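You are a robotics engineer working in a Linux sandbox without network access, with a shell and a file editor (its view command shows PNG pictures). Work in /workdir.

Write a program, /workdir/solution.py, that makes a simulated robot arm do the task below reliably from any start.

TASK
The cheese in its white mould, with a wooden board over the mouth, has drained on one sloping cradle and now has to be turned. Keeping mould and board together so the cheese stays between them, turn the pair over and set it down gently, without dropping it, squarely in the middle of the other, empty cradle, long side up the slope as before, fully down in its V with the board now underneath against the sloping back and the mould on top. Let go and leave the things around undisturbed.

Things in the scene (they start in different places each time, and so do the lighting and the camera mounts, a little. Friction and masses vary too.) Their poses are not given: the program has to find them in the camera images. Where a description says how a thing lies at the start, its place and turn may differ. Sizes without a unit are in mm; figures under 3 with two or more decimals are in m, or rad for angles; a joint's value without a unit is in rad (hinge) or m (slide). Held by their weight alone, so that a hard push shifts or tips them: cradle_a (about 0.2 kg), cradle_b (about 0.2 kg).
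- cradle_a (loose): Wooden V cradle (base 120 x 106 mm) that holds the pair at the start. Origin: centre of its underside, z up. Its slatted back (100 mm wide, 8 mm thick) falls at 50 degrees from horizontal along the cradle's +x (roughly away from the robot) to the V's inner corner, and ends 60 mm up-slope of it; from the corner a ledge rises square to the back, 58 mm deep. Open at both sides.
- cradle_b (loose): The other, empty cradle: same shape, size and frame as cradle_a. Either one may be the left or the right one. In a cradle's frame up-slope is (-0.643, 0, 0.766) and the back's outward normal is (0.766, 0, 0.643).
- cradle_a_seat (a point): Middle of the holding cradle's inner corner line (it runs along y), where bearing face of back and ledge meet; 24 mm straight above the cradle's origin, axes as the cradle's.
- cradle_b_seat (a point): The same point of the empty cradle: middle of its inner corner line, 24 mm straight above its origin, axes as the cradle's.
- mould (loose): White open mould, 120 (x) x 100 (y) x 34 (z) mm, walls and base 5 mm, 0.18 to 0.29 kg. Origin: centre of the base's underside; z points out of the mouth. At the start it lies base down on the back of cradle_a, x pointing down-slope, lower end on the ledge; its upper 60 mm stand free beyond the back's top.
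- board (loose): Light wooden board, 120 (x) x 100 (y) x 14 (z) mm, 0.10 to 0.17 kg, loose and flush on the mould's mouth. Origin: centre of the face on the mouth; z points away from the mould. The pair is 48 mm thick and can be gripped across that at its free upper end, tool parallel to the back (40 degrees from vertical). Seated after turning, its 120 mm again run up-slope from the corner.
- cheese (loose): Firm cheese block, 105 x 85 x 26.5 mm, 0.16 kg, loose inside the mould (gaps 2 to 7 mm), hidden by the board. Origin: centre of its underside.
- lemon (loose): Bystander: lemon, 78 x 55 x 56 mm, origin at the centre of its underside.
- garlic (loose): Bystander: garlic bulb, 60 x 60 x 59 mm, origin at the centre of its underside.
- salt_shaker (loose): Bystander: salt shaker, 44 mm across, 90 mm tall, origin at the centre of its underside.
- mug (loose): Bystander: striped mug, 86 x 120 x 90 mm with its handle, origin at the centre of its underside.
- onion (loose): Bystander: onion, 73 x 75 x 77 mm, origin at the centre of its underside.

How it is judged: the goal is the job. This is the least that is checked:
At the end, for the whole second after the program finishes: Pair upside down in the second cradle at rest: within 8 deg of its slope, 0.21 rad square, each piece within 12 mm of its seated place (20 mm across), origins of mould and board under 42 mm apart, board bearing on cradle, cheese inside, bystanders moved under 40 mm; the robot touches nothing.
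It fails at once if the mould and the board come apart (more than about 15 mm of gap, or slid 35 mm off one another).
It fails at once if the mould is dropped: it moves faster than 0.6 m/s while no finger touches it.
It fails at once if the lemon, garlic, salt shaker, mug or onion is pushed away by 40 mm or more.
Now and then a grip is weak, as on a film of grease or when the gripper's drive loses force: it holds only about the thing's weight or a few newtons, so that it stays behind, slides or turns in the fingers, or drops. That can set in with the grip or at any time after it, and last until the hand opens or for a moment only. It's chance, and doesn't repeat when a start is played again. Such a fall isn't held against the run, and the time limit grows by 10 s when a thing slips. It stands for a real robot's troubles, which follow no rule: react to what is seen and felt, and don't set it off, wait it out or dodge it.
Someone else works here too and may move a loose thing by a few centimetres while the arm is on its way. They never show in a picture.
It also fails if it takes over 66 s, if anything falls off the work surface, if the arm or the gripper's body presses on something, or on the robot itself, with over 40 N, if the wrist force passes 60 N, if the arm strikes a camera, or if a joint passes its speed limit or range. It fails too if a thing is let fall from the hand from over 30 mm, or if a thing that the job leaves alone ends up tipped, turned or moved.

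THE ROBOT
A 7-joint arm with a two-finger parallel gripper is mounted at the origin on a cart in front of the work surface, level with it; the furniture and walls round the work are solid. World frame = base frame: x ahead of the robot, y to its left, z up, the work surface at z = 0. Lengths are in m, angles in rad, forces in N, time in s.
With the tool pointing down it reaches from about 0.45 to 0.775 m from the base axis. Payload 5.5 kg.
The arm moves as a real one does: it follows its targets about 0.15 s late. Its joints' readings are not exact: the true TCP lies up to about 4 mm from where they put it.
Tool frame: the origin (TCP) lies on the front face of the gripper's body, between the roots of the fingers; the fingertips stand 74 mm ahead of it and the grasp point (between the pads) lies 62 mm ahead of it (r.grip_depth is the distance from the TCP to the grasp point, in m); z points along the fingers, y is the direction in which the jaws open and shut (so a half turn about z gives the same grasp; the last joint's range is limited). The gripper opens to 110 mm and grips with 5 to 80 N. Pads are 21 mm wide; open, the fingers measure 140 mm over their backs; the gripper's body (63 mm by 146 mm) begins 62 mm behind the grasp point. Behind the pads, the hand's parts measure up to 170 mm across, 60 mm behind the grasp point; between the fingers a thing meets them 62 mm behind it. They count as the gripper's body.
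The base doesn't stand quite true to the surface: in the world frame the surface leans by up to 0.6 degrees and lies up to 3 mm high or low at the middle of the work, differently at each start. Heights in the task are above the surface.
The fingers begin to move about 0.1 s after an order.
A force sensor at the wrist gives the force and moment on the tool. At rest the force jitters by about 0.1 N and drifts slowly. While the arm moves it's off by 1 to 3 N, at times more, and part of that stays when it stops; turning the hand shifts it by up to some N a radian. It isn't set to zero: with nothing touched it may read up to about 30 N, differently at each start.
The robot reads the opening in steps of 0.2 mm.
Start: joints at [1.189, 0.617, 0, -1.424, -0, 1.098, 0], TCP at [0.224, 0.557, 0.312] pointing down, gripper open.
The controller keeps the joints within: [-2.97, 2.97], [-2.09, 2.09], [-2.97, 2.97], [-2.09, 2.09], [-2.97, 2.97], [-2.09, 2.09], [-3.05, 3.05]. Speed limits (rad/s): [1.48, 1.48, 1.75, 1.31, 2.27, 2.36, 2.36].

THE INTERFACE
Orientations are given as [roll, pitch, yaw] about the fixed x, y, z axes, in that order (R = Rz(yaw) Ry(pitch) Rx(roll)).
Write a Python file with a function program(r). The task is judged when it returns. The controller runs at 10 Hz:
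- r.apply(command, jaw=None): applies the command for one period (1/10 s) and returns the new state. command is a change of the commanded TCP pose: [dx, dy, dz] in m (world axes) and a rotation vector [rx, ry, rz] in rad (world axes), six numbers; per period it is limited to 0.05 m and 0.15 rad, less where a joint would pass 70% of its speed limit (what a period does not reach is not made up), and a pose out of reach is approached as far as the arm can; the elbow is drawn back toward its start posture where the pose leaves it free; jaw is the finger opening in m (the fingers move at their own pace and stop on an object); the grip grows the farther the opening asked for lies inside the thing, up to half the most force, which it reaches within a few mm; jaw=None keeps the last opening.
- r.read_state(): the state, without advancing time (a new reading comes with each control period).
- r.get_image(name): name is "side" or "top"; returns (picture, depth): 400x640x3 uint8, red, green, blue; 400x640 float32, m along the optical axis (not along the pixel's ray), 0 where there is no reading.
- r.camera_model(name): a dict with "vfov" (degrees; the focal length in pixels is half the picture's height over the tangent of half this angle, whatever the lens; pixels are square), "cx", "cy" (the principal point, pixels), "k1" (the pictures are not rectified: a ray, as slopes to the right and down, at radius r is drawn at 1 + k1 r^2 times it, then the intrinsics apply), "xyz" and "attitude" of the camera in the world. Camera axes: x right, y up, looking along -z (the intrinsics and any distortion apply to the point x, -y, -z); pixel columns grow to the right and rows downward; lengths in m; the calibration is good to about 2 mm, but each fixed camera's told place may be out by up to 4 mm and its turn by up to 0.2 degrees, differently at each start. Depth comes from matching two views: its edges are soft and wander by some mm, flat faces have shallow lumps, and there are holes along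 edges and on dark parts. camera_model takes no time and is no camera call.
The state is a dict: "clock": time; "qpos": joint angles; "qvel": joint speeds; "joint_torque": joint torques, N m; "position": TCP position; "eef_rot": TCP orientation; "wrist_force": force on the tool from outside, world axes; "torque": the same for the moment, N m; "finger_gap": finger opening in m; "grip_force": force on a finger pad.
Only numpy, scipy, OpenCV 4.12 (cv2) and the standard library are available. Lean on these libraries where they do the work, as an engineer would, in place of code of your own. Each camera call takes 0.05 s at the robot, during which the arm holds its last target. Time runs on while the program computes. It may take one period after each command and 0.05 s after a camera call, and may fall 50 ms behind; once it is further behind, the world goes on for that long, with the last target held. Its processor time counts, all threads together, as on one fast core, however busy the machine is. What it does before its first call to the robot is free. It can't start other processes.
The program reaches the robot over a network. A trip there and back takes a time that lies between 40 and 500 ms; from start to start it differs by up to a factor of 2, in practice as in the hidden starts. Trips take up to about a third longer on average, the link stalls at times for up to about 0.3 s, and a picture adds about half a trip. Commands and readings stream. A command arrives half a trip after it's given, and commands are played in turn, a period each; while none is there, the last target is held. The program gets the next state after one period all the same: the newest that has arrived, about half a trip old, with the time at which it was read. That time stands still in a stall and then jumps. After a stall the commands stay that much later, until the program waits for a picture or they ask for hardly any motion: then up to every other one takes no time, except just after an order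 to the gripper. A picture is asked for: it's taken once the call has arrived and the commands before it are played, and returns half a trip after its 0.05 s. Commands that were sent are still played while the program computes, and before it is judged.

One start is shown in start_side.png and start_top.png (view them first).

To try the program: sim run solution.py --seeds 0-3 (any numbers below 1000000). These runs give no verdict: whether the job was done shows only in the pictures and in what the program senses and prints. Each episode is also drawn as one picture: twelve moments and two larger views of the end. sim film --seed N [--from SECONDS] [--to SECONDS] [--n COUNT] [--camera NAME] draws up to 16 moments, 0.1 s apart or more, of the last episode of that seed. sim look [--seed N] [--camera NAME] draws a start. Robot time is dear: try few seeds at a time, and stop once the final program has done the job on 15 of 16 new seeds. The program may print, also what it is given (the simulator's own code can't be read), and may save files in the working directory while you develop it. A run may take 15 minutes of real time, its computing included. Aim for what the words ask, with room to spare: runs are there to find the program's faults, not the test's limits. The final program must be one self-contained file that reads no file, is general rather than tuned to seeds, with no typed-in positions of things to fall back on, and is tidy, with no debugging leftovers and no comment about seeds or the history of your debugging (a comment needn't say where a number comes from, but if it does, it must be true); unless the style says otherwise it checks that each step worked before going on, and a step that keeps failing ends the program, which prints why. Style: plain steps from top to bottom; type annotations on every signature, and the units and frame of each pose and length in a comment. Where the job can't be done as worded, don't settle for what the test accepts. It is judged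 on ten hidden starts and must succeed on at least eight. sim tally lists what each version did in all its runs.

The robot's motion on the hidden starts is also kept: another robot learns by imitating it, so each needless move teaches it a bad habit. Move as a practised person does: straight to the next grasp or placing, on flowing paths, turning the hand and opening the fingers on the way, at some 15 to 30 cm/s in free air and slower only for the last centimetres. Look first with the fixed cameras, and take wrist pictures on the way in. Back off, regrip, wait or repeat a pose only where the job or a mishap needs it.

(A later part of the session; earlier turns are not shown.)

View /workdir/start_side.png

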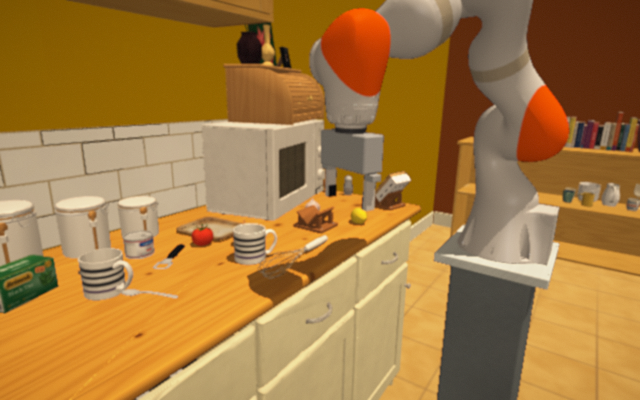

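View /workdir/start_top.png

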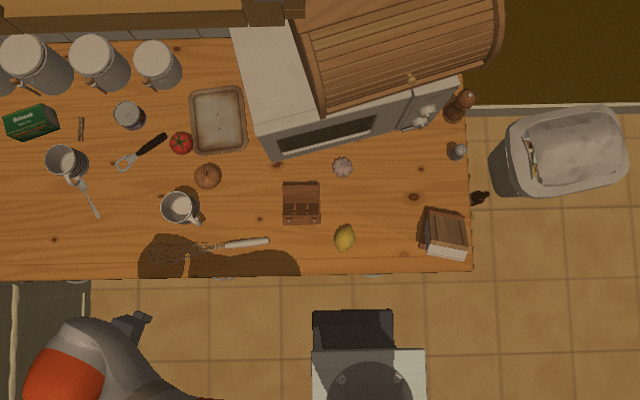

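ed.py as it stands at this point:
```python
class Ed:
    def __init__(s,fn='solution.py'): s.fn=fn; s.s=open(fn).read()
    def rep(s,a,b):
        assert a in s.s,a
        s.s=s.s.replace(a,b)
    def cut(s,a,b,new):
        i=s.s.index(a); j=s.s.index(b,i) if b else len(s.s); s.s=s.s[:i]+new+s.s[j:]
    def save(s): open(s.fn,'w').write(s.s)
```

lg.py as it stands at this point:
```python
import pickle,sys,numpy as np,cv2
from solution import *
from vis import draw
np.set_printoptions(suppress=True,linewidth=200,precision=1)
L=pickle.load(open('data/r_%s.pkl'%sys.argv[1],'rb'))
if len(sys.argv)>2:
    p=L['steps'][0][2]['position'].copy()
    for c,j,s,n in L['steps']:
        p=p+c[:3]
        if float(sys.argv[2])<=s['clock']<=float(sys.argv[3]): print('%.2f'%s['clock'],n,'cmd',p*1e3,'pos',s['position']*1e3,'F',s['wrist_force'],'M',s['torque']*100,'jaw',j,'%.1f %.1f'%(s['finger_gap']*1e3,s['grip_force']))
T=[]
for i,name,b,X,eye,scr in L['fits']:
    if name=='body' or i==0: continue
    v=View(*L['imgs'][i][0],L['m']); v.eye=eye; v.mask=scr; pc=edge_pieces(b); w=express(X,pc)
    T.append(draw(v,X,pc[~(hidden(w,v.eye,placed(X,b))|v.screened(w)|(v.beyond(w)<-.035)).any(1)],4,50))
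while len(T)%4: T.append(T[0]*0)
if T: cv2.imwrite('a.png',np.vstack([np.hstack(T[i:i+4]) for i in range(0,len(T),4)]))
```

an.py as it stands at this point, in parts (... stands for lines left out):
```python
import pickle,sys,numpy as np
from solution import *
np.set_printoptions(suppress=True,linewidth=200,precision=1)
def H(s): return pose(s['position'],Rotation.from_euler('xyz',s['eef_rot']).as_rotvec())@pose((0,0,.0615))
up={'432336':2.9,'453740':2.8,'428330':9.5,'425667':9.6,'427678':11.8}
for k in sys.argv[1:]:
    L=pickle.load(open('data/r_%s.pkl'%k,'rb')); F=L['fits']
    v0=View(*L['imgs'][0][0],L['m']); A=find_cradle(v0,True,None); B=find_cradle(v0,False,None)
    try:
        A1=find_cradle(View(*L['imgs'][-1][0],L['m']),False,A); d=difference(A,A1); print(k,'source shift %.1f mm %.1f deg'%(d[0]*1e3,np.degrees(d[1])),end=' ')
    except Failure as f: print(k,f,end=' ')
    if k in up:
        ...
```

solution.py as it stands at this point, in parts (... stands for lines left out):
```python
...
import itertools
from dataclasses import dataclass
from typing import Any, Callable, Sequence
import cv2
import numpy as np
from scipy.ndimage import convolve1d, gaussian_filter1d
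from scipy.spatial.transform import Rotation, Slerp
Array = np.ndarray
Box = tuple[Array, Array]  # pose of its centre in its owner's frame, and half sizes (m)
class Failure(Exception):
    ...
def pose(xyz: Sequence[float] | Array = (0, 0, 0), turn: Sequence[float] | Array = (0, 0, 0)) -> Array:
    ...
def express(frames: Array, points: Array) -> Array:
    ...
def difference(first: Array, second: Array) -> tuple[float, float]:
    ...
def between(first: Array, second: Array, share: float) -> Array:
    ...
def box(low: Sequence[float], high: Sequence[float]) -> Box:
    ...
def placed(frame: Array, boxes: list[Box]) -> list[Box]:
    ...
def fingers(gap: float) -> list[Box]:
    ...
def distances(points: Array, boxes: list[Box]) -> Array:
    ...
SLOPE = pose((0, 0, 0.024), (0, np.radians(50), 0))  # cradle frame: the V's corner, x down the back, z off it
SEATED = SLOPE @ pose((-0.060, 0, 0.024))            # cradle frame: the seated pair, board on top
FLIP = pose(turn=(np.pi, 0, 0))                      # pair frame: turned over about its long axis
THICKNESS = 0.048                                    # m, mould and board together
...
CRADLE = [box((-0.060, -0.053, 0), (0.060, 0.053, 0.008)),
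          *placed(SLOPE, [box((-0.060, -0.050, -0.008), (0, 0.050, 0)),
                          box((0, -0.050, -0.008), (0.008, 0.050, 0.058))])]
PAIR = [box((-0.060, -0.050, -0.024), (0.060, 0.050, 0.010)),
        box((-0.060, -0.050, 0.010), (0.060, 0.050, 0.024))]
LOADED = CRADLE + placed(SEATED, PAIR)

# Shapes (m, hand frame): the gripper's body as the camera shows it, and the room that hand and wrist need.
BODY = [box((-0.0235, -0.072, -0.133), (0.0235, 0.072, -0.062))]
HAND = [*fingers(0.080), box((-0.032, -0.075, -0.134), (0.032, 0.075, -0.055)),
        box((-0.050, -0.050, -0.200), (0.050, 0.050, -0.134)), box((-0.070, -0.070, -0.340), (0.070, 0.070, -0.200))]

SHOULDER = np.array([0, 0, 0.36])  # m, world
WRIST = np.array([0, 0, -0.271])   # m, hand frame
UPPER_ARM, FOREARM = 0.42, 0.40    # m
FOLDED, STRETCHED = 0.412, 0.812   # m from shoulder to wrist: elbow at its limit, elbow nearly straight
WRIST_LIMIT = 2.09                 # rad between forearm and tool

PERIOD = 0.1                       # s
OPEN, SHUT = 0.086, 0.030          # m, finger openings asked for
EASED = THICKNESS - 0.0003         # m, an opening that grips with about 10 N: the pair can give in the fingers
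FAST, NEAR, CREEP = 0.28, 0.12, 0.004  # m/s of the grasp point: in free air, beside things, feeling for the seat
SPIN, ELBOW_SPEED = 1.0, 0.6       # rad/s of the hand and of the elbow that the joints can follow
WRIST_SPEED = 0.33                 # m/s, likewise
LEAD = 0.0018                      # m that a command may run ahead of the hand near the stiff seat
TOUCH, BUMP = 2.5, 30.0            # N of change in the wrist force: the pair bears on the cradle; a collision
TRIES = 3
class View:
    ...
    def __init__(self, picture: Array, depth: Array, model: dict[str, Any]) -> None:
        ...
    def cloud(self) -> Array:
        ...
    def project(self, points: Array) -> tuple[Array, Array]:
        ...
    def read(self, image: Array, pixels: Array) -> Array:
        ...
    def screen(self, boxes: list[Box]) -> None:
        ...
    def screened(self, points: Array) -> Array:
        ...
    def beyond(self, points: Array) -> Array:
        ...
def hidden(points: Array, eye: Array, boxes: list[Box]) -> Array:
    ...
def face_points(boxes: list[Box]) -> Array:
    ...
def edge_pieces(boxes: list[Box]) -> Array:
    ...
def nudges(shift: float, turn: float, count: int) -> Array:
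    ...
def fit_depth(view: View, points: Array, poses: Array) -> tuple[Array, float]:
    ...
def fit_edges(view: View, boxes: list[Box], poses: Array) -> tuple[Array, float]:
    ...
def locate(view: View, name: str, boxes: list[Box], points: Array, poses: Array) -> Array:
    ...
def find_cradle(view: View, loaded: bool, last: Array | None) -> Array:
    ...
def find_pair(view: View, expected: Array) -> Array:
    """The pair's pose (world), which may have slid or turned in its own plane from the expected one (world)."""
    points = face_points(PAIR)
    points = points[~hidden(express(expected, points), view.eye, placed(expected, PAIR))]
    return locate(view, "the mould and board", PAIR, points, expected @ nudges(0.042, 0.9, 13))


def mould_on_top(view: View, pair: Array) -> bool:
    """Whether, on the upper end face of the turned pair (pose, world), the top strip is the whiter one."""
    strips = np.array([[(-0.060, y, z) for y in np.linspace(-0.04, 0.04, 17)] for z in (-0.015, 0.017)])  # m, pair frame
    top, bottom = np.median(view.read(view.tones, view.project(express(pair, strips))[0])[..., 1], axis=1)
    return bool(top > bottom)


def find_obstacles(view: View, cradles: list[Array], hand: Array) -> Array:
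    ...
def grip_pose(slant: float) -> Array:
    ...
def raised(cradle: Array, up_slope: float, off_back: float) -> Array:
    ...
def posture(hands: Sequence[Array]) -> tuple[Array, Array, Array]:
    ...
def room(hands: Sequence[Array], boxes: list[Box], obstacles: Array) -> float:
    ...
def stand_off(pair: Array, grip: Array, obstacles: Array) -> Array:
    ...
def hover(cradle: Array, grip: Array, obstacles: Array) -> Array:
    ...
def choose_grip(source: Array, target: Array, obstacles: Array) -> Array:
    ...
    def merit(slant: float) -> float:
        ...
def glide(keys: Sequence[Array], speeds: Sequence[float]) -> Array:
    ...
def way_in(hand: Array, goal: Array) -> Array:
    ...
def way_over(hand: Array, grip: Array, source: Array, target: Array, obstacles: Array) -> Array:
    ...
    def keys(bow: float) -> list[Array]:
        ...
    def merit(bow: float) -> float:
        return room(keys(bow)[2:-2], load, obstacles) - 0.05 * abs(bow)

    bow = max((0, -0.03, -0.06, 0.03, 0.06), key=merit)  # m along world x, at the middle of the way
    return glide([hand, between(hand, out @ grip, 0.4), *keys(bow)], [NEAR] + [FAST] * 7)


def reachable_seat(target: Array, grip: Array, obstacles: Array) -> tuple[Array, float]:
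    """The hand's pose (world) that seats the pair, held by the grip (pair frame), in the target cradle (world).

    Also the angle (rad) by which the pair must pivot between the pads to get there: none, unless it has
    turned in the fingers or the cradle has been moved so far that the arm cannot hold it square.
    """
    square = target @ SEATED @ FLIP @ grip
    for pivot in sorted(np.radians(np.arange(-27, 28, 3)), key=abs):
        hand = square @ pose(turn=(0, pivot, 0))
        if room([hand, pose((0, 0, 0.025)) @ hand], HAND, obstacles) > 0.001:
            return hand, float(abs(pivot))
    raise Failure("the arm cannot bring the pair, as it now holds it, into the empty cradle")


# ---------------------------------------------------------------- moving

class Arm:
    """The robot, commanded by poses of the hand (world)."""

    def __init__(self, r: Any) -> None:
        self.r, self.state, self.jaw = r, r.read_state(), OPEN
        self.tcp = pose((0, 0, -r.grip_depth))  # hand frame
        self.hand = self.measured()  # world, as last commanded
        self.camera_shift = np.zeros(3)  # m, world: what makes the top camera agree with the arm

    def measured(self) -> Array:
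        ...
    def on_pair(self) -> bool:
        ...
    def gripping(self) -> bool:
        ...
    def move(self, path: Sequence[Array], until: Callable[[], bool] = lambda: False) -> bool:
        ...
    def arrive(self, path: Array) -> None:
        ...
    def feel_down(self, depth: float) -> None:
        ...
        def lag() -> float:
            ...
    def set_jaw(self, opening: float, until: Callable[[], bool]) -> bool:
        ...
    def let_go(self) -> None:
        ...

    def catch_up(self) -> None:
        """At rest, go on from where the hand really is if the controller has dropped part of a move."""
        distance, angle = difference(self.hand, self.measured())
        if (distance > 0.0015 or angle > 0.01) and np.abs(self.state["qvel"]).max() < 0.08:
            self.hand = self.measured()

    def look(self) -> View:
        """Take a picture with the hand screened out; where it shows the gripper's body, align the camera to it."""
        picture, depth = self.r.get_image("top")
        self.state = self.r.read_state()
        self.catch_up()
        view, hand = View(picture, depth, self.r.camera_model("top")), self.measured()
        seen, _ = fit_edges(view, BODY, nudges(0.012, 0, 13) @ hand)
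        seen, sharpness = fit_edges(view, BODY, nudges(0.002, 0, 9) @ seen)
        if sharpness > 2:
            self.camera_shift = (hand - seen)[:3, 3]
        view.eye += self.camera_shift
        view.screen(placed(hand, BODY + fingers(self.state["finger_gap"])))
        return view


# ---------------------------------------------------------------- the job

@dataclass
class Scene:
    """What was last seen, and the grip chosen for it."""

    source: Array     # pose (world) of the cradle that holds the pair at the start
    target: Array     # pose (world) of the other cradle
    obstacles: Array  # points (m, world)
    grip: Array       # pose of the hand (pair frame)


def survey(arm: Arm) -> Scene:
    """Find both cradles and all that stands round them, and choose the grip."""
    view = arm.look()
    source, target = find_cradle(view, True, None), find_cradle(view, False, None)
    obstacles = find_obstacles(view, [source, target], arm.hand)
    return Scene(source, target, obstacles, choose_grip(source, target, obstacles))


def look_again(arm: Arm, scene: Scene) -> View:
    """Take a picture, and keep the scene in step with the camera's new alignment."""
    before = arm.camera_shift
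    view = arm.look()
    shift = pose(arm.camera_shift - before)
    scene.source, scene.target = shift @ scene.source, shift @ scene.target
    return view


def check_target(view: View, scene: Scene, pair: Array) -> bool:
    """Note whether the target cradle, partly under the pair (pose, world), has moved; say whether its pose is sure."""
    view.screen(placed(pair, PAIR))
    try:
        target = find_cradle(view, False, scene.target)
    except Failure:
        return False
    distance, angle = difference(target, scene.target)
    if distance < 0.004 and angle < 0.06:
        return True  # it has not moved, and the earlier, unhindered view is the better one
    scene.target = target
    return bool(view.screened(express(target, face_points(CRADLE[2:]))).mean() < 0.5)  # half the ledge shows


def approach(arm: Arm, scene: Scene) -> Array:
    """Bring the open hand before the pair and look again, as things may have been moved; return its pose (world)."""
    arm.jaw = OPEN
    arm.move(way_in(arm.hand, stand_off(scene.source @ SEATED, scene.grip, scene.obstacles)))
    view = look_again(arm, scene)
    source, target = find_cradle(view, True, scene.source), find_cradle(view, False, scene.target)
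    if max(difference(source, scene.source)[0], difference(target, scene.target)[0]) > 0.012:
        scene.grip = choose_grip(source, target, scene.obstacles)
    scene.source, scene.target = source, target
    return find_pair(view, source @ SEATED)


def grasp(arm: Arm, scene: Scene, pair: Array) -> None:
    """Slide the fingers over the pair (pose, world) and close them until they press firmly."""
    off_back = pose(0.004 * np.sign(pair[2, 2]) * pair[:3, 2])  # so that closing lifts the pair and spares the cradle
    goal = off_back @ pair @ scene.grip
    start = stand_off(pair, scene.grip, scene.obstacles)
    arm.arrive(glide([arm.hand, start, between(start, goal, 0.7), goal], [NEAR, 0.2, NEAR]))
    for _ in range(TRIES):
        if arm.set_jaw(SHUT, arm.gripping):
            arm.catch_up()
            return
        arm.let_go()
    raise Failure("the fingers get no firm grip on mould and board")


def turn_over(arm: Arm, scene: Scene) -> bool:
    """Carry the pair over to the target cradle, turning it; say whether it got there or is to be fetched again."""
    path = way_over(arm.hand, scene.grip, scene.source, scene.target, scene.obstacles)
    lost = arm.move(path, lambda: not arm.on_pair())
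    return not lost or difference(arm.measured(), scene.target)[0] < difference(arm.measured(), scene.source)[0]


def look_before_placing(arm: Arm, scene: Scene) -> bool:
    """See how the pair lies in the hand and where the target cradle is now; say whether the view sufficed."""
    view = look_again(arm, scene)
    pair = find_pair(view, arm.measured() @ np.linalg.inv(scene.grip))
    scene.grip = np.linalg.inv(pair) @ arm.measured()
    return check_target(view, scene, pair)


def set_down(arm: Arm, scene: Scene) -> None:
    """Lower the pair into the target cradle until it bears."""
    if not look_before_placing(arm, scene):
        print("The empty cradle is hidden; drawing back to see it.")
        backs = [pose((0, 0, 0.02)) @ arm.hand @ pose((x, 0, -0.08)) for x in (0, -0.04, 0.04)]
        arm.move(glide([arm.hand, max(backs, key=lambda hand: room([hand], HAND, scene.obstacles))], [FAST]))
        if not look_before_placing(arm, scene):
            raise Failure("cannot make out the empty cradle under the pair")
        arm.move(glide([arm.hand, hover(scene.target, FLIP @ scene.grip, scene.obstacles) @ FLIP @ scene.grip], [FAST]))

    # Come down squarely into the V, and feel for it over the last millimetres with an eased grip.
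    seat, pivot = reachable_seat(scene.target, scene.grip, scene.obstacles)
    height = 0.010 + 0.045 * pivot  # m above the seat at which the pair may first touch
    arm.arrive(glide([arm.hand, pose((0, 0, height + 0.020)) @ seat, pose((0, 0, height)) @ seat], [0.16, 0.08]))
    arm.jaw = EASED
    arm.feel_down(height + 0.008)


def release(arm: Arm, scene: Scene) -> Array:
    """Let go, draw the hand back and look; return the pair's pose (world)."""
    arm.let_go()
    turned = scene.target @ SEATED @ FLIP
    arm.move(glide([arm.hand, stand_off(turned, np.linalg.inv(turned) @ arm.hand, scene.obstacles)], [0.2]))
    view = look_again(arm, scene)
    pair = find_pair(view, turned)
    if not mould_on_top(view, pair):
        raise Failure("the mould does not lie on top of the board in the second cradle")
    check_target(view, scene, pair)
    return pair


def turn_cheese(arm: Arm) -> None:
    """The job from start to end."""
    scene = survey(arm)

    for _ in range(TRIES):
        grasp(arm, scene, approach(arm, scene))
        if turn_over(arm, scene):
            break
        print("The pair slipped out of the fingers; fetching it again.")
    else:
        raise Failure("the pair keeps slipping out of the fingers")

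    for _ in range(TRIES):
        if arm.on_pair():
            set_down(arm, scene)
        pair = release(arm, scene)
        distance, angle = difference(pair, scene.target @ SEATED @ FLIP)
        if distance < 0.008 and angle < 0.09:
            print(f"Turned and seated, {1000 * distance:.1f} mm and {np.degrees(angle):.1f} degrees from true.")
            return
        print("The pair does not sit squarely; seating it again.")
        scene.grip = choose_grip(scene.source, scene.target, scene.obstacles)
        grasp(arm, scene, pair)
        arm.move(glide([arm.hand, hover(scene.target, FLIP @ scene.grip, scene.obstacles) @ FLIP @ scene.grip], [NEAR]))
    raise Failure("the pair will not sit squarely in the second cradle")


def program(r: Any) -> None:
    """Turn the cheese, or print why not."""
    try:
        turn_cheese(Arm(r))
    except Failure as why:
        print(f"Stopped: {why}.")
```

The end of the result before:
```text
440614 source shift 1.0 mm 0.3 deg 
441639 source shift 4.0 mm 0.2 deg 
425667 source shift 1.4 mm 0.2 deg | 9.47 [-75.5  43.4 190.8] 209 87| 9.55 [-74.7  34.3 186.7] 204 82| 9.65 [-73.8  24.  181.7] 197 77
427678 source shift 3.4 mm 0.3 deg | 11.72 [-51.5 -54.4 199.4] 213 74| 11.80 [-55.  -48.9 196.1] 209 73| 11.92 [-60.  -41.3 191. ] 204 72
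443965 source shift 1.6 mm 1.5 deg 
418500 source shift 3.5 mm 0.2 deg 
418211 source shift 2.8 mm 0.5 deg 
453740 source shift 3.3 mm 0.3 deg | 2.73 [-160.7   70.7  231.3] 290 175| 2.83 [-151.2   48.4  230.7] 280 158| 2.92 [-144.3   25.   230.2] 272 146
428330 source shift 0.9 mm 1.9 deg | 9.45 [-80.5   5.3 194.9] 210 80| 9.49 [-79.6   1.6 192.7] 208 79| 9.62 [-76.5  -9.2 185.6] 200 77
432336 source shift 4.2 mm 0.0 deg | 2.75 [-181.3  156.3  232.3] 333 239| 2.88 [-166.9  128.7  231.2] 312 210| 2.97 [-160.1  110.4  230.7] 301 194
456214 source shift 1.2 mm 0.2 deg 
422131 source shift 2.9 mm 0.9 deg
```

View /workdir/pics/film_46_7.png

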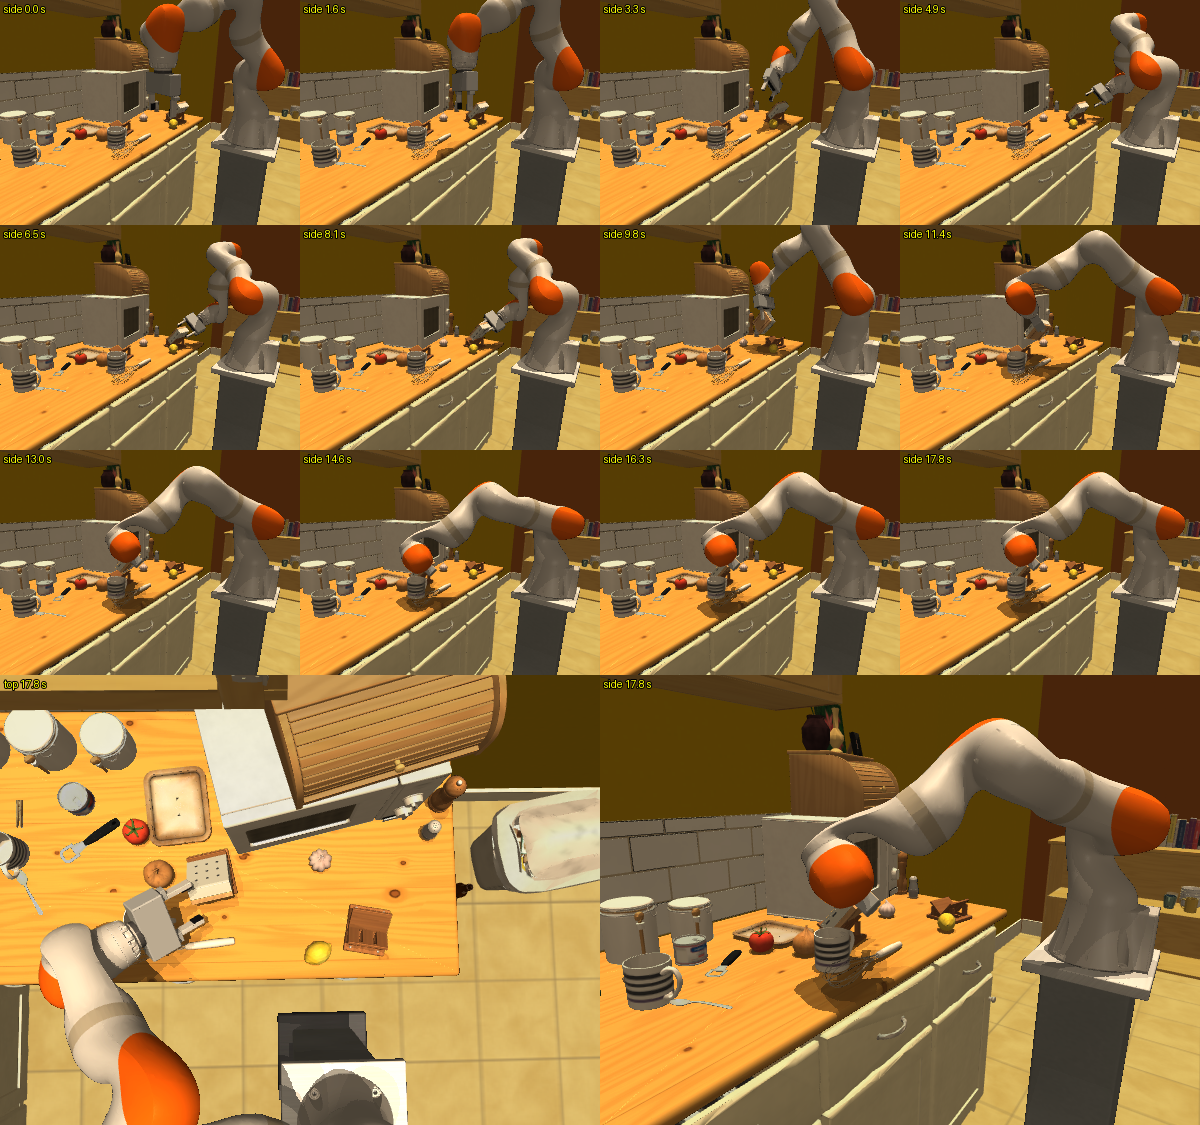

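```bash
cd /workdir; python3 - <<'E'
from ed import Ed
e=Ed()
e.cut("        seen, _ = fit_edges(view, BODY","        view.eye +=","""        body = find_body(view, hand)
        if body is not None:
            self.camera_shift = hand[:3, 3] - body
""")
e.rep("def mould_on_top",'''def find_body(view: View, hand: Array) -> Array | None:
    """Where (m, world) the camera puts the hand that the arm puts at a pose (world); None if its body is hidden."""
    seen, _ = fit_edges(view, BODY, nudges(0.012, 0, 13) @ hand)
    seen, sharpness = fit_edges(view, BODY, nudges(0.002, 0, 9) @ seen)
    centre, half = BODY[0]
    points = express(seen, face_points([(centre, half)]))
    beyond = view.beyond(points[~hidden(points, view.eye, placed(seen, BODY))])
    beyond = beyond[np.abs(beyond) < 0.02]
    if sharpness < 2 or len(beyond) < 30:
        return None
    ray = (seen[:3, 3] - view.eye) / np.linalg.norm(seen[:3, 3] - view.eye)
    return seen[:3, 3] + ray * 0.75 * (np.median(beyond) + BODY_BULGE)  # depth is lumpy: trust three quarters of it


def mould_on_top''')
e.rep("    centre, half = BODY[0]\n    points = express(seen, face_points([(centre, half)]))","    points = express(seen, face_points(BODY))")
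e.rep("\nSHOULDER =","BODY_BULGE = 0.002  # m by which the body's faces read nearer in depth than the box through its rounded edges\n\nSHOULDER =")
e.rep("height = 0.010 +","height = 0.008 +")
e.rep("pose(0.004 * np.sign","pose(0.003 * np.sign")
e.cut("def reachable_seat","# ---------------------------------------------------------------- moving",'''def reachable_seat(square: Array, obstacles: Array) -> tuple[Array, float]:
    """The hand's pose (world) for seating the pair, from the one (world) that holds it square in the V.

    Also the angle (rad) by which the pair must then pivot between the pads: none, unless it has turned
    in the fingers or the cradle has been moved so far that the arm cannot hold it square.
    """
    for pivot in sorted(np.radians(np.arange(-27, 28, 3)), key=abs):
        hand = square @ pose(turn=(0, pivot, 0))
        if room([hand, pose((0, 0, 0.025)) @ hand], HAND, obstacles) > 0.001:
            return hand, float(abs(pivot))
    raise Failure("the arm cannot bring the pair, as it now holds it, into the cradle")


''')
e.cut("@dataclass","def program",'''@dataclass
class Cradle:
    """A cradle, and the way up that the pair belongs in it."""

    pose: Array  # world, as last seen
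    lie: Array   # pair frame: no turn for board on top, FLIP for mould on top

    def seated(self) -> Array:
        """The pose (world) of the pair when it is seated here."""
        return self.pose @ SEATED @ self.lie


@dataclass
class Scene:
    """What was last seen, and the grip chosen for it."""

    source: Cradle
    target: Cradle
    obstacles: Array  # points (m, world)
    grip: Array       # pose of the hand (pair frame)

    def hand_over(self, cradle: Cradle) -> Array:
        """The hand's pose (world) that holds the pair just clear of the cradle."""
        grip = cradle.lie @ self.grip
        return hover(cradle.pose, grip, self.obstacles) @ grip


def survey(arm: Arm) -> Scene:
    """Find both cradles and all that stands round them, and choose the grip."""
    view = arm.look()
    source, target = find_cradle(view, True, None), find_cradle(view, False, None)
    obstacles = find_obstacles(view, [source, target], arm.hand)
    return Scene(Cradle(source, np.eye(4)), Cradle(target, FLIP), obstacles, choose_grip(source, target, obstacles))


def look_again(arm: Arm, scene: Scene) -> View:
    """Take a picture, and keep the cradles' poses in step with the camera's new alignment."""
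    before = arm.camera_shift
    view = arm.look()
    for cradle in (scene.source, scene.target):
        cradle.pose = pose(arm.camera_shift - before) @ cradle.pose
    return view


def approach(arm: Arm, scene: Scene) -> Array:
    """Bring the open hand before the pair and look again, as things may have been moved; return its pose (world)."""
    arm.jaw = OPEN
    arm.move(way_in(arm.hand, stand_off(scene.source.seated(), scene.grip, scene.obstacles)))
    view = look_again(arm, scene)
    source, target = find_cradle(view, True, scene.source.pose), find_cradle(view, False, scene.target.pose)
    if max(difference(source, scene.source.pose)[0], difference(target, scene.target.pose)[0]) > 0.012:
        scene.grip = choose_grip(source, target, scene.obstacles)
    scene.source.pose, scene.target.pose = source, target
    return find_pair(view, scene.source.seated())


def grasp(arm: Arm, scene: Scene, pair: Array) -> None:
    """Slide the fingers over the pair (pose, world) and close them until they press firmly."""
    off_back = pose(0.003 * np.sign(pair[2, 2]) * pair[:3, 2])  # world: so that closing does not press on the cradle
    start, goal = stand_off(pair, scene.grip, scene.obstacles), off_back @ pair @ scene.grip
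    arm.arrive(glide([arm.hand, start, between(start, goal, 0.7), goal], [NEAR, 0.2, NEAR]))
    for _ in range(TRIES):
        if arm.set_jaw(SHUT, arm.gripping):
            return
        arm.let_go()
    raise Failure("the fingers get no firm grip on mould and board")


def turn_over(arm: Arm, scene: Scene) -> bool:
    """Carry the pair over to the target cradle, turning it; False if the grip failed first and it stays behind."""
    path = way_over(arm.hand, scene.grip, scene.source.pose, scene.target.pose, scene.obstacles)
    early, rest = np.split(path, [len(path) // 2])
    if not arm.move(early, lambda: not arm.gripping()):
        arm.move(rest, lambda: not arm.on_pair())
        return True
    if arm.on_pair():  # still held, but weakly, and the cradle it came from is the nearer one
        arm.move(glide([arm.hand, scene.hand_over(scene.source)], [FAST]))
    if arm.on_pair():
        set_down(arm, scene, scene.source)
        withdraw(arm, scene, scene.source)
    return False


def look_before_placing(arm: Arm, scene: Scene, cradle: Cradle) -> bool:
    """See how the pair lies in the hand and where the cradle under it is now; say whether the view sufficed."""
    view = look_again(arm, scene)
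    pair = find_pair(view, arm.measured() @ np.linalg.inv(scene.grip))
    scene.grip = np.linalg.inv(pair) @ arm.measured()
    view.screen(placed(pair, PAIR))
    try:
        seen = find_cradle(view, False, cradle.pose)
    except Failure:
        return False
    distance, angle = difference(seen, cradle.pose)
    if distance < 0.005 and angle < 0.08:
        return True  # it has not been moved, and the earlier, unhindered view is the better one
    cradle.pose = seen
    return bool(view.screened(express(seen, face_points(CRADLE[2:]))).mean() < 0.5)  # at least half the ledge shows


def set_down(arm: Arm, scene: Scene, cradle: Cradle) -> None:
    """Lower the pair squarely into the cradle's V until it bears."""
    if not look_before_placing(arm, scene, cradle):
        print("The cradle is hidden under the pair; drawing back to see it.")
        backs = [pose((0, 0, 0.02)) @ arm.hand @ pose((x, 0, -0.08)) for x in (0, -0.04, 0.04)]
        arm.move(glide([arm.hand, max(backs, key=lambda hand: room([hand], HAND, scene.obstacles))], [FAST]))
        if not look_before_placing(arm, scene, cradle):
            raise Failure("cannot make out the cradle under the pair")
    seat, pivot = reachable_seat(cradle.seated() @ scene.grip, scene.obstacles)
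    height = 0.008 + 0.045 * pivot  # m above the seat at which the pair may first touch
    keys = [arm.hand, pose((0, 0, height + 0.020)) @ seat, pose((0, 0, height)) @ seat]
    if difference(arm.hand, scene.hand_over(cradle))[0] > 0.04:  # too far off to come in past the cradle's back
        keys.insert(1, scene.hand_over(cradle))
    arm.arrive(glide(keys, [FAST, 0.16, 0.08][1 - len(keys):]))
    arm.jaw = EASED
    arm.feel_down(height + 0.008)


def withdraw(arm: Arm, scene: Scene, cradle: Cradle) -> None:
    """Let go of the pair in the cradle and draw the fingers clear of it."""
    arm.let_go()
    pair = cradle.seated()
    arm.move(glide([arm.hand, stand_off(pair, np.linalg.inv(pair) @ arm.hand, scene.obstacles)], [0.2]))


def turn_cheese(arm: Arm) -> None:
    """The job from start to end."""
    scene = survey(arm)
    source, target = scene.source, scene.target

    # Fetch the pair and turn it over.
    for _ in range(TRIES):
        grasp(arm, scene, approach(arm, scene))
        if turn_over(arm, scene):
            break
        print("The grip failed; fetching the pair again.")
        scene.grip = choose_grip(source.pose, target.pose, scene.obstacles)
    else:
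        raise Failure("the grip keeps failing")

    # Seat it, let go, and see that it lies as it should.
    for tries_left in reversed(range(TRIES)):
        if arm.on_pair():
            set_down(arm, scene, target)
            withdraw(arm, scene, target)
        else:
            print("The pair has slipped out of the fingers; looking for it in the second cradle.")
            arm.jaw = OPEN
            arm.move(way_in(arm.hand, stand_off(target.seated(), scene.grip, scene.obstacles)))
        view = look_again(arm, scene)
        pair = find_pair(view, target.seated())
        if not mould_on_top(view, pair):
            raise Failure("the mould does not lie on top of the board in the second cradle")
        distance, angle = difference(pair, target.seated())
        if distance < 0.008 and angle < 0.09:
            print(f"Turned and seated, {1000 * distance:.1f} mm and {np.degrees(angle):.1f} degrees from true.")
            return
        if tries_left:
            print("The pair does not sit squarely; seating it again.")
            scene.grip = choose_grip(source.pose, target.pose, scene.obstacles)
            grasp(arm, scene, pair)
            arm.move(glide([arm.hand, scene.hand_over(target)], [NEAR]))
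    raise Failure("the pair will not sit squarely in the second cradle")


''')
e.save()
e=Ed('wrap.txt')
e.rep("        o=s.r.apply(c,jaw=jaw);","""        if jaw>.06: s.n=0 if s.n>=0 and s.n<=3 else -1
        elif s.n>=0 and s.r.read_state()['grip_force']>25 or s.n>0: s.n+=1
        w=_INJ and _INJ[0]<=s.n<_INJ[1]
        o=s.r.apply(c,jaw=_INJ[2] if w else jaw)
        if _INJ and _INJ[3] and _INJ[0]<=s.n<_INJ[1]+6: o=dict(o,grip_force=40.)
        if 1:""")
e.rep("s.r=r;","s.r=r; s.n=0;")
e.rep("_program=program;","_INJ=None\n_program=program;")
e.save()
E
cat > mk.sh <<'E'
cat solution.py wrap.txt | sed "s/^_INJ=None/_INJ=${1:-None}/" > dev.py
E
python3 - <<'E'
import pickle
from solution import *
def H(s): return pose(s['position'],Rotation.from_euler('xyz',s['eef_rot']).as_rotvec())@pose((0,0,.0615))
for k,c in zip('440614 441639 425667 443965 418500 418211 453740 428330 432336 456214 422131 457779 444288'.split(),(3.9,10.2,1,.8,-1.1,5.1,6.4,-1,1.8,5,7,4.8,2.3)):
    L=pickle.load(open('data/r_%s.pkl'%k,'rb')); o=[]
    for im,s in L['imgs'][:4]:
        b=find_body(View(*im,L['m']),H(s)); o.append(None if b is None else ((H(s)[:3,3]-b)*1e3).round(1))
    print(k,*o,'contact resid',round(c-o[2][2],1))
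E
```

```text
440614 None [ 1.9 -1.2  1.2] [-2.7  0.4  1.6] [-3.8  0.4  3. ] contact resid 2.3
441639 None [-1.6  0.1 -4.2] [-0.  -0.9  5.8] [-0.6  0.3  6.7] contact resid 4.4
425667 None [ 3.  -1.5 -0.1] [ 0.  -0.6 -0.5] [-0.5 -2.  -0.2] contact resid 1.5
443965 None [ 1.4 -3.2  1.6] [-0.3 -4.5 -1.7] [-0.4 -3.5  3. ] contact resid 2.5
418500 None [ 6.9 -1.2 -3. ] [ 4.  -0.9 -1.8] [ 3.  -2.3  0.7] contact resid 0.7
418211 None [ 1.5 -2.4  0.5] [-0.4 -1.3 -1.9] [ 0.3 -1.   3.2] contact resid 7.0
453740 None [-1.1 -0.7 -3.6] [-2.  -0.6  1.2] [-0.7  1.   4.4] contact resid 5.2
428330 None [-4.1 -2.6  1.2] [-3.  -2.8 -2.1] [-5.  -4.   0.1] contact resid 1.1
432336 None [-0.6  3.2 -5.8] [1.5 2.5 0.1] [1.9 4.4 1.7] contact resid 1.7
456214 None [ 5.4 -3.4  3.2] [ 3.9 -3.5  2.4] [ 2.9 -4.3  4.5] contact resid 2.6
422131 None [ 2.1 -2.8 -6.2] [0.7 1.7 3. ] [-0.1  1.2  6.8] contact resid 4.0
457779 None [ 3.  -4.8 -0.8] [ 3.  -3.2  3.4] [ 2.9 -2.5  4.2] contact resid 1.4
444288 None [-2.2 -2.7  2.2] [-2.1 -1.8  0.7] [-3.  -1.   3.4] contact resid 1.6
```

```bash
cd /workdir; python3 - <<'E'
from ed import Ed
e=Ed()
e.rep("BODY_BULGE = 0.002","BODY_BULGE = 0.004")
e.rep("height = 0.008 +","height = 0.007 +")
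e.cut("    def look(self)","\n\n# ---",'''    def look(self) -> View:
        """Take a picture with the top camera."""
        picture, depth = self.r.get_image("top")
        self.state = self.r.read_state()
        self.catch_up()
        return View(picture, depth, self.r.camera_model("top"))
''')
e.rep("        self.camera_shift = np.zeros(3)  # m, world: what makes the top camera agree with the arm\n","")
e.rep("    grip: Array       # pose of the hand (pair frame)\n","    grip: Array       # pose of the hand (pair frame)\n    shift: Array      # m, world: what makes the top camera agree with the arm where it now works\n")
e.rep("    return Scene(Cradle(source, np.eye(4)), Cradle(target, FLIP), obstacles, choose_grip(source, target, obstacles))","    grip = choose_grip(source, target, obstacles)\n    return Scene(Cradle(source, np.eye(4)), Cradle(target, FLIP), obstacles, grip, np.zeros(3))")
e.cut("def look_again","def approach",'''def look_again(arm: Arm, scene: Scene) -> View:
    """Take a picture, align the camera and the cradles' poses to the hand that shows in it, and screen the hand out."""
    view = arm.look()
    hand = arm.measured()
    seen = find_body(view, hand)
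    if seen is not None:
        for cradle in (scene.source, scene.target):
            cradle.pose = pose(hand[:3, 3] - seen - scene.shift) @ cradle.pose
        scene.shift = hand[:3, 3] - seen
    view.eye += scene.shift
    view.screen(placed(hand, BODY + fingers(arm.state["finger_gap"])))
    return view


''')
e.save()
E
f(){ sh mk.sh "$1"; echo "== $1"; sim run dev.py --seeds $2 | grep -v -e 't0\.' -e printed; }
f "(1,12,0.04802,True)" 9; f "(22,25,0.04797,True)" 10;  f "(5,200,0.04790,False)" 13
```

```text
== (1,12,0.04802,True)
seed 9: ran (22.98 s, 0.67 s of it while the program computed)
  peaks (forces smoothed over 0.04 s; joint_speed as a share of its limit): {'wrist_N': 12.41, 'joint_speed': 0.47}; upsets: ['cradle_b was moved 22 mm at 11.7 s']
    id 427678
    t5.5 cradle with th [ 625.6 -129.     1.2] yaw -8.6 d0.21 e2.02 cam [-4.6 -0.2] 2.71
    t5.5 empty cradle [493.8 124.9   1.2] yaw 16.7 d0.29 e2.38 cam [-4.6 -0.2] 2.71
    t5.6 mould and boar [ 606.6 -125.7   85.5] yaw -8.3 d0.24 e2.27 cam [-4.6 -0.2] 2.71
    t12.7 mould and boar [438.1 111.6 149. ] yaw 17.3 d0.47 e3.57 cam [-6.5 -2. ] 2.81
    t12.7 empty cradle [473.6 112.    2.6] yaw 17.2 d0.59 e2.14 cam [-6.5 -2. ] 2.81
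    The cradle is hidden under the pair; drawing back to see it.
    t14.4 mould and boar [414.  195.1 168. ] yaw 17.2 d0.45 e3.93 cam [-4.9 -0.2] 2.89
    t14.4 empty cradle [474.6 113.7   3.8] yaw 16.7 d0.36 e2.29 cam [-4.9 -0.2] 2.89
    t21.5 mould and boar [454.4 111.8  89.7] yaw 17.2 d0.21 e3.28 cam [-5.4 -0.7] 2.95
    Turned and seated, 4.7 mm and 0.0 degrees from true.
seed 9 drawn, picture: /workdir/pics/film_47_9.png
1 run
== (22,25,0.04797,True)
seed 10: ran (12.09 s, 0.42 s of it while the program computed)
  peaks (forces smoothed over 0.04 s; joint_speed as a share of its limit): {'wrist_N': 6.48, 'joint_speed': 0.45}
    id 443965
    t3.3 cradle with th [617.8 209.6   3.1] yaw -1.0 d0.30 e2.26 cam [ 1.3 -3.4] 3.11
    t3.3 empty cradle [ 673.2 -213.6    3.1] yaw 14.1 d0.29 e1.85 cam [ 1.3 -3.4] 3.11
    t3.4 mould and boar [597.  210.2  89.3] yaw -0.9 d0.34 e2.71 cam [ 1.3 -3.4] 3.11
    The pair has slipped out of the fingers; looking for it in the second cradle.
    Stopped: cannot make out the mould and board (depth misfit 0.75, edge sharpness 1.43).
seed 10 drawn, picture: /workdir/pics/film_48_10.png
1 run
== (5,200,0.04790,False)
seed 13: ran (29.67 s, 0.92 s of it while the program computed)
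  peaks (forces smoothed over 0.04 s; joint_speed as a share of its limit): {'wrist_N': 12.26, 'joint_speed': 0.48}; upsets: ['cradle_b was moved 32 mm at 2.8 s']
    id 453740
    t4.9 cradle with th [510.9 -58.9  -1.7] yaw -2.2 d0.26 e2.06 cam [-1.   0.1] 3.08
    t5.0 empty cradle [547.9 142.5  -1.7] yaw -19.6 d0.33 e1.97 cam [-1.   0.1] 3.08
    t5.0 mould and boar [490.6 -57.7  83.8] yaw -1.9 d0.27 e2.36 cam [-1.   0.1] 3.08
    t9.0 mould and boar [452.9 -57.1 147.3] yaw -2.3 d0.43 e2.31 cam [-2.5 -0.9] 2.92
    t9.0 empty cradle [512.7 -60.2   0.7] yaw -1.8 d0.50 e1.94 cam [-2.5 -0.9] 2.92
    The grip failed; fetching the pair again.
    t16.0 cradle with th [511.5 -59.4  -1.6] yaw -1.9 d0.26 e2.02 cam [-1.   0.7] 3.19
    t16.1 empty cradle [548.2 142.4  -1.6] yaw -20.1 d0.31 e1.93 cam [-1.   0.7] 3.19
    t16.1 mould and boar [491.5 -58.5  83.7] yaw -1.9 d0.30 e2.34 cam [-1.   0.7] 3.19
    t22.5 mould and boar [494.  163.4 147.3] yaw -20.1 d0.47 e3.55 cam [-2.1 -0.7] 2.85
    t22.6 empty cradle [546.2 139.5   3.3] yaw -18.9 d0.47 e2.12 cam [-2.1 -0.7] 2.85
    t28.3 mould and boar [529.8 150.3  92.1] yaw -20.0 d0.33 e3.69 cam [-0.8  0.8] 3.00
    Turned and seated, 1.0 mm and 0.2 degrees from true.
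seed 13 drawn, picture: /workdir/pics/film_49_13.png
1 run
```

```bash
cd /workdir; sim film --seed 10 --from 7 --to 9.2 --n 12 --camera top; python3 lg.py 443965 7 9 | cut -c1-160; python3 lg.py 427678 6.9 9 | cut -c1-160;  python3 lg.py 453740 6.5 9 | cut -c1-160
```

View /workdir/pics/film_48_10.png

```text
picture: /workdir/pics/part_1_10.png
7.09 2 cmd [574.2  63.3 280.6] pos [553.7 152.2 262.9] F [ 2.9 18.6  4.2] M [189.5  26.3 -15.2] jaw 0.03 47.9 40.0
7.19 2 cmd [577.4  45.5 282.3] pos [558.2 134.9 267.5] F [ 3.4 17.   3.6] M [171.2  14.9 -10.6] jaw 0.03 47.9 40.0
7.28 2 cmd [580.3  27.6 283.7] pos [561.8 120.3 271. ] F [ 3.8 16.3  4.6] M [158.4   4.5  -5.1] jaw 0.03 47.9 40.0
7.38 2 cmd [583.    9.6 284.5] pos [566.2 101.3 274.7] F [ 3.6 18.6  4.7] M [136.8  -5.5  -0.8] jaw 0.03 47.9 40.0
7.49 2 cmd [585.5  -8.5 284.6] pos [570.2  82.3 277.6] F [ 3.2 18.8  5.7] M [116.1 -16.3   6.2] jaw 0.03 47.9 40.0
7.58 2 cmd [587.6 -26.6 284.2] pos [573.5  66.1 279.6] F [ 3.5 19.5  4.9] M [ 94.5 -23.4   9.6] jaw 0.03 47.9 40.0
7.68 2 cmd [589.5 -44.7 283. ] pos [576.7  48.4 281.4] F [ 5.1 17.6  5.2] M [ 74.1 -30.7  12.9] jaw 0.03 47.9 40.0
7.79 2 cmd [591.1 -62.8 281.4] pos [580.   29.  282.9] F [ 3.6 18.6  5.3] M [ 48.1 -36.4  20.3] jaw 0.03 47.9 40.0
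7.89 2 cmd [592.4 -80.8 279.3] pos [582.7  11.  283.8] F [ 3.3 18.6  7.5] M [ 23.1 -44.8  28.1] jaw 0.03 48.1 40.0
7.97 2 cmd [593.4 -98.7 276.9] pos [584.8  -4.  284.1] F [ 3.5 16.7 10.5] M [  7.4 -38.4  28.6] jaw 0.03 47.9 40.0
8.08 2 cmd [ 594.2 -116.6  273.8] pos [587.2 -23.6 283.7] F [ 4.2 19.3 10.8] M [ -9.6 -41.6  33.7] jaw 0.03 45.0 40.0
8.16 2 cmd [ 594.7 -134.5  270. ] pos [588.7 -37.1 283. ] F [ 3.5 20.5 10.8] M [-22.  -43.3  38.6] jaw 0.03 33.2 40.0
8.28 2 cmd [ 594.8 -135.9  270.2] pos [590.8 -59.6 281.2] F [ 3.5 18.9 11.5] M [-40.8 -45.7  44.1] jaw 0.086 30.3 0.0
8.34 2 cmd [ 595.1 -140.1  271. ] pos [591.7 -70.2 280.1] F [ 4.2 18.9 11.6] M [-50.6 -44.9  45.7] jaw 0.086 30.1 0.0
8.48 2 cmd [ 595.6 -148.6  272.4] pos [593.3 -95.6 276.7] F [ 4.7 18.  11.3] M [-70.7 -45.3  51.7] jaw 0.086 30.1 0.0
8.59 2 cmd [ 596.4 -161.3  274.1] pos [ 594.2 -115.   273.5] F [ 3.6 18.5 12.6] M [-85.5 -45.2  55.4] jaw 0.086 30.1 0.0
8.69 2 cmd [ 597.3 -178.1  275.7] pos [ 594.5 -129.3  270.9] F [ 3.4 16.  10.4] M [-114.4  -42.8   60.5] jaw 0.086 34.8 0.0
8.79 2 cmd [ 598.2 -197.8  276.5] pos [ 594.7 -135.3  270.4] F [ 3.9 17.8  9.7] M [-103.3  -41.1   58.8] jaw 0.086 68.7 0.0
8.88 2 cmd [ 599.  -218.9  276.4] pos [ 595.1 -139.6  271. ] F [ 3.8 19.9 10.6] M [-100.5  -41.    58.8] jaw 0.086 83.0 0.0
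8.99 2 cmd [ 599.6 -240.   275.2] pos [ 595.8 -149.1  272.4] F [ 3.9 20.5 11. ] M [-105.2  -38.7   60.2] jaw 0.086 85.8 0.0
6.90 2 cmd [ 564.3 -182.3  130. ] pos [ 555.6 -198.9  136.4] F [-6.9 -3.  -8.9] M [-120.3   68.4   -6.2] jaw 0.03 86.0 0.0
6.97 2 cmd [ 564.3 -182.3  130. ] pos [ 558.3 -193.8  134.4] F [-7.5 -2.7 -8.8] M [-121.1   69.5   -6.1] jaw 0.03 86.0 0.0
7.07 2 cmd [ 564.3 -182.3  130. ] pos [ 561.2 -188.1  132.2] F [-6.9 -2.5 -9.3] M [-121.2   68.6   -6.8] jaw 0.03 86.0 0.0
7.21 2 cmd [ 564.3 -182.3  130. ] pos [ 563.5 -183.8  130.6] F [-7.2 -3.7 -9. ] M [-120.7   68.7   -5.9] jaw 0.03 86.0 0.0
7.28 2 cmd [ 564.3 -182.3  130. ] pos [ 563.9 -182.9  130.2] F [-7.5 -3.3 -9.3] M [-119.1   69.3   -6.6] jaw 0.03 86.0 0.0
7.38 2 cmd [ 564.3 -182.3  130. ] pos [ 564.2 -182.4  130. ] F [-7.5 -3.8 -9. ] M [-120.9   69.1   -7.6] jaw 0.03 63.0 0.0
7.43 2 cmd [ 564.3 -182.3  130. ] pos [ 564.2 -182.4  129.9] F [-7.6 -1.3 -6.6] M [-110.2   62.9   -5.8] jaw 0.03 47.9 40.0
7.58 2 cmd [ 563.9 -182.2  130.7] pos [ 564.2 -182.4  129.7] F [ -7.5  -3.6 -14.1] M [-204.   115.2  -11.2] jaw 0.03 47.9 40.0
7.69 2 cmd [ 562.6 -182.   132.7] pos [ 564.2 -182.4  129.7] F [ -7.6  -3.6 -14.4] M [-207.3  118.8   -8.7] jaw 0.03 47.9 40.0
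7.79 2 cmd [ 559.7 -181.6  137.2] pos [ 564.2 -182.4  129.7] F [ -7.9  -3.5 -14.5] M [-209.9  122.3   -5.9] jaw 0.03 47.9 40.0
7.90 2 cmd [ 554.6 -180.9  145.1] pos [ 564.2 -182.4  129.7] F [ -7.8  -3.3 -14.5] M [-208.3  121.9   -5.8] jaw 0.03 47.9 40.0
7.98 2 cmd [ 547.9 -179.5  156.6] pos [ 564.1 -182.4  129.7] F [ -7.7  -3.5 -14.8] M [-210.7  121.5   -6.6] jaw 0.03 47.9 40.0
8.08 2 cmd [ 540.9 -177.3  170.7] pos [ 563.8 -182.3  130.3] F [ -7.2  -3.6 -14.9] M [-211.6  119.9   -9.6] jaw 0.03 48.1 40.0
8.17 2 cmd [ 534.9 -174.1  186. ] pos [ 563.  -182.2  131.5] F [ -7.6  -3.7 -14.9] M [-214.2  122.3  -10.1] jaw 0.03 48.1 40.0
8.25 2 cmd [ 530.8 -169.8  200.9] pos [ 561.3 -181.9  134.1] F [ -6.3  -4.  -14.8] M [-216.5  123.5  -10.8] jaw 0.03 48.1 40.0
8.38 2 cmd [ 529.  -164.3  214.1] pos [ 556.1 -181.2  142.4] F [ -7.   -3.9 -16.1] M [-217.1  124.3  -10.9] jaw 0.03 48.1 40.0
8.48 2 cmd [ 529.1 -157.6  224.8] pos [ 550.3 -180.1  152.4] F [ -7.5  -4.2 -14.8] M [-216.4  123.    -8.1] jaw 0.03 48.1 40.0
8.59 2 cmd [ 530.3 -150.1  233.3] pos [ 543.2 -178.   166.4] F [ -9.   -3.2 -14.8] M [-212.9  119.6   -7.2] jaw 0.03 48.1 40.0
8.66 2 cmd [ 531.3 -141.9  240.4] pos [ 539.1 -176.2  176. ] F [ -7.6  -3.3 -15.2] M [-211.4  115.7   -4.7] jaw 0.03 48.1 40.0
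8.78 2 cmd [ 532.1 -133.3  246.4] pos [ 533.3 -171.8  193.2] F [ -8.3  -3.5 -14. ] M [-208.8  104.6   -4.7] jaw 0.03 48.1 40.0
8.89 2 cmd [ 532.8 -124.1  251.9] pos [ 530.2 -165.9  209. ] F [ -6.2  -3.3 -13.6] M [-205.4   88.3   -5.1] jaw 0.03 48.1 40.0
8.96 2 cmd [ 533.2 -114.4  257.1] pos [ 529.6 -161.7  216.8] F [ -8.9  -3.7 -15.1] M [-203.3   78.    -6. ] jaw 0.03 48.1 40.0
6.57 2 cmd [ 449.7 -112.9  134.6] pos [ 449.1 -114.   135.2] F [-0.2 22.2  6.3] M [-89.3  51.5  33.5] jaw 0.03 86.0 0.0
6.66 2 cmd [ 449.7 -112.9  134.6] pos [ 449.5 -113.2  134.8] F [-1.  21.9  6.1] M [-88.9  52.9  32.5] jaw 0.03 81.3 0.0
6.76 2 cmd [ 449.7 -112.9  134.6] pos [ 449.6 -112.9  134.5] F [ 9.6 26.6  5.7] M [ -74.6  -34.7 -167.1] jaw 0.03 48.1 38.4
6.78 2 cmd [ 449.3 -112.8  135.2] pos [ 449.6 -112.9  134.5] F [-0.4 21.1 -0.1] M [-178.3   96.2   19.8] jaw 0.03 47.9 40.0
6.97 2 cmd [ 448.  -112.8  137.2] pos [ 449.7 -113.   134.4] F [-1.5 21.6  1.3] M [-170.8  100.5   31.7] jaw 0.03 47.9 40.0
7.08 2 cmd [ 445.2 -112.7  141.7] pos [ 449.6 -113.   134.4] F [-1.3 21.9  1.4] M [-171.4  100.5   33. ] jaw 0.03 47.9 40.0
7.16 2 cmd [ 440.2 -112.5  149.5] pos [ 449.6 -112.9  134.5] F [-1.2 22.   1.1] M [-172.4  100.9   32.1] jaw 0.03 47.9 40.0
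7.27 2 cmd [ 433.9 -111.7  161. ] pos [ 449.  -112.9  135.3] F [-1.3 21.8  1.2] M [-173.4   99.5   32.8] jaw 0.03 47.9 40.0
7.35 2 cmd [ 427.7 -109.8  175.3] pos [ 447.9 -112.9  137.1] F [-0.8 21.4  1. ] M [-174.2  100.    30.5] jaw 0.03 47.9 40.0
7.45 2 cmd [ 423.5 -106.5  191. ] pos [ 445.3 -112.8  141.2] F [-0.8 21.9  1. ] M [-176.   101.    29.2] jaw 0.03 47.9 40.0
7.57 2 cmd [ 421.8 -101.5  206.2] pos [ 440.  -112.5  149.9] F [-1.4 21.6  0.8] M [-177.7  102.    29.7] jaw 0.03 47.9 40.0
7.67 2 cmd [423.4 -94.7 219.6] pos [ 434.2 -111.6  161. ] F [-1.2 21.9  1.3] M [-176.3  101.2   31.8] jaw 0.03 48.1 5.5
7.77 2 cmd [423.  -95.3 218.8] pos [ 428.7 -109.7  174.7] F [-0.4 21.5  1.9] M [-174.9   98.2   33.9] jaw 0.03 48.1 5.4
7.86 2 cmd [421.8 -97.  216.3] pos [ 424.9 -106.8  188.4] F [-2.1 22.8  1. ] M [-173.4   93.8   36.2] jaw 0.03 48.1 5.4
7.94 2 cmd [419.9 -99.9 212. ] pos [ 423.2 -102.8  200.8] F [-1.7 20.9  1.7] M [-169.9   85.8   39.1] jaw 0.03 48.1 5.4
8.03 2 cmd [ 417.5 -103.3  206.9] pos [423.3 -97.9 212.5] F [-0.2 23.7  5.4] M [-144.    65.6   43.3] jaw 0.03 48.1 5.4
8.16 2 cmd [ 415.1 -106.6  201.8] pos [422.9 -96.1 217.2] F [-0.6 22.6  2.7] M [-161.    67.9   38.5] jaw 0.03 48.1 5.4
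8.28 2 cmd [ 413.1 -109.2  197.5] pos [421.5 -97.6 215.2] F [-1.2 23.4  2. ] M [-164.9   71.9   39. ] jaw 0.03 48.1 5.4
8.37 2 cmd [ 411.9 -110.8  195. ] pos [ 419.8 -100.   211.7] F [-1.2 22.9  1.7] M [-167.8   76.1   36.2] jaw 0.03 48.1 5.4
8.47 2 cmd [ 411.5 -111.3  194.1] pos [ 417.6 -103.1  207. ] F [-0.7 22.7  0.9] M [-169.5   84.4   36.7] jaw 0.03 48.1 5.4
```

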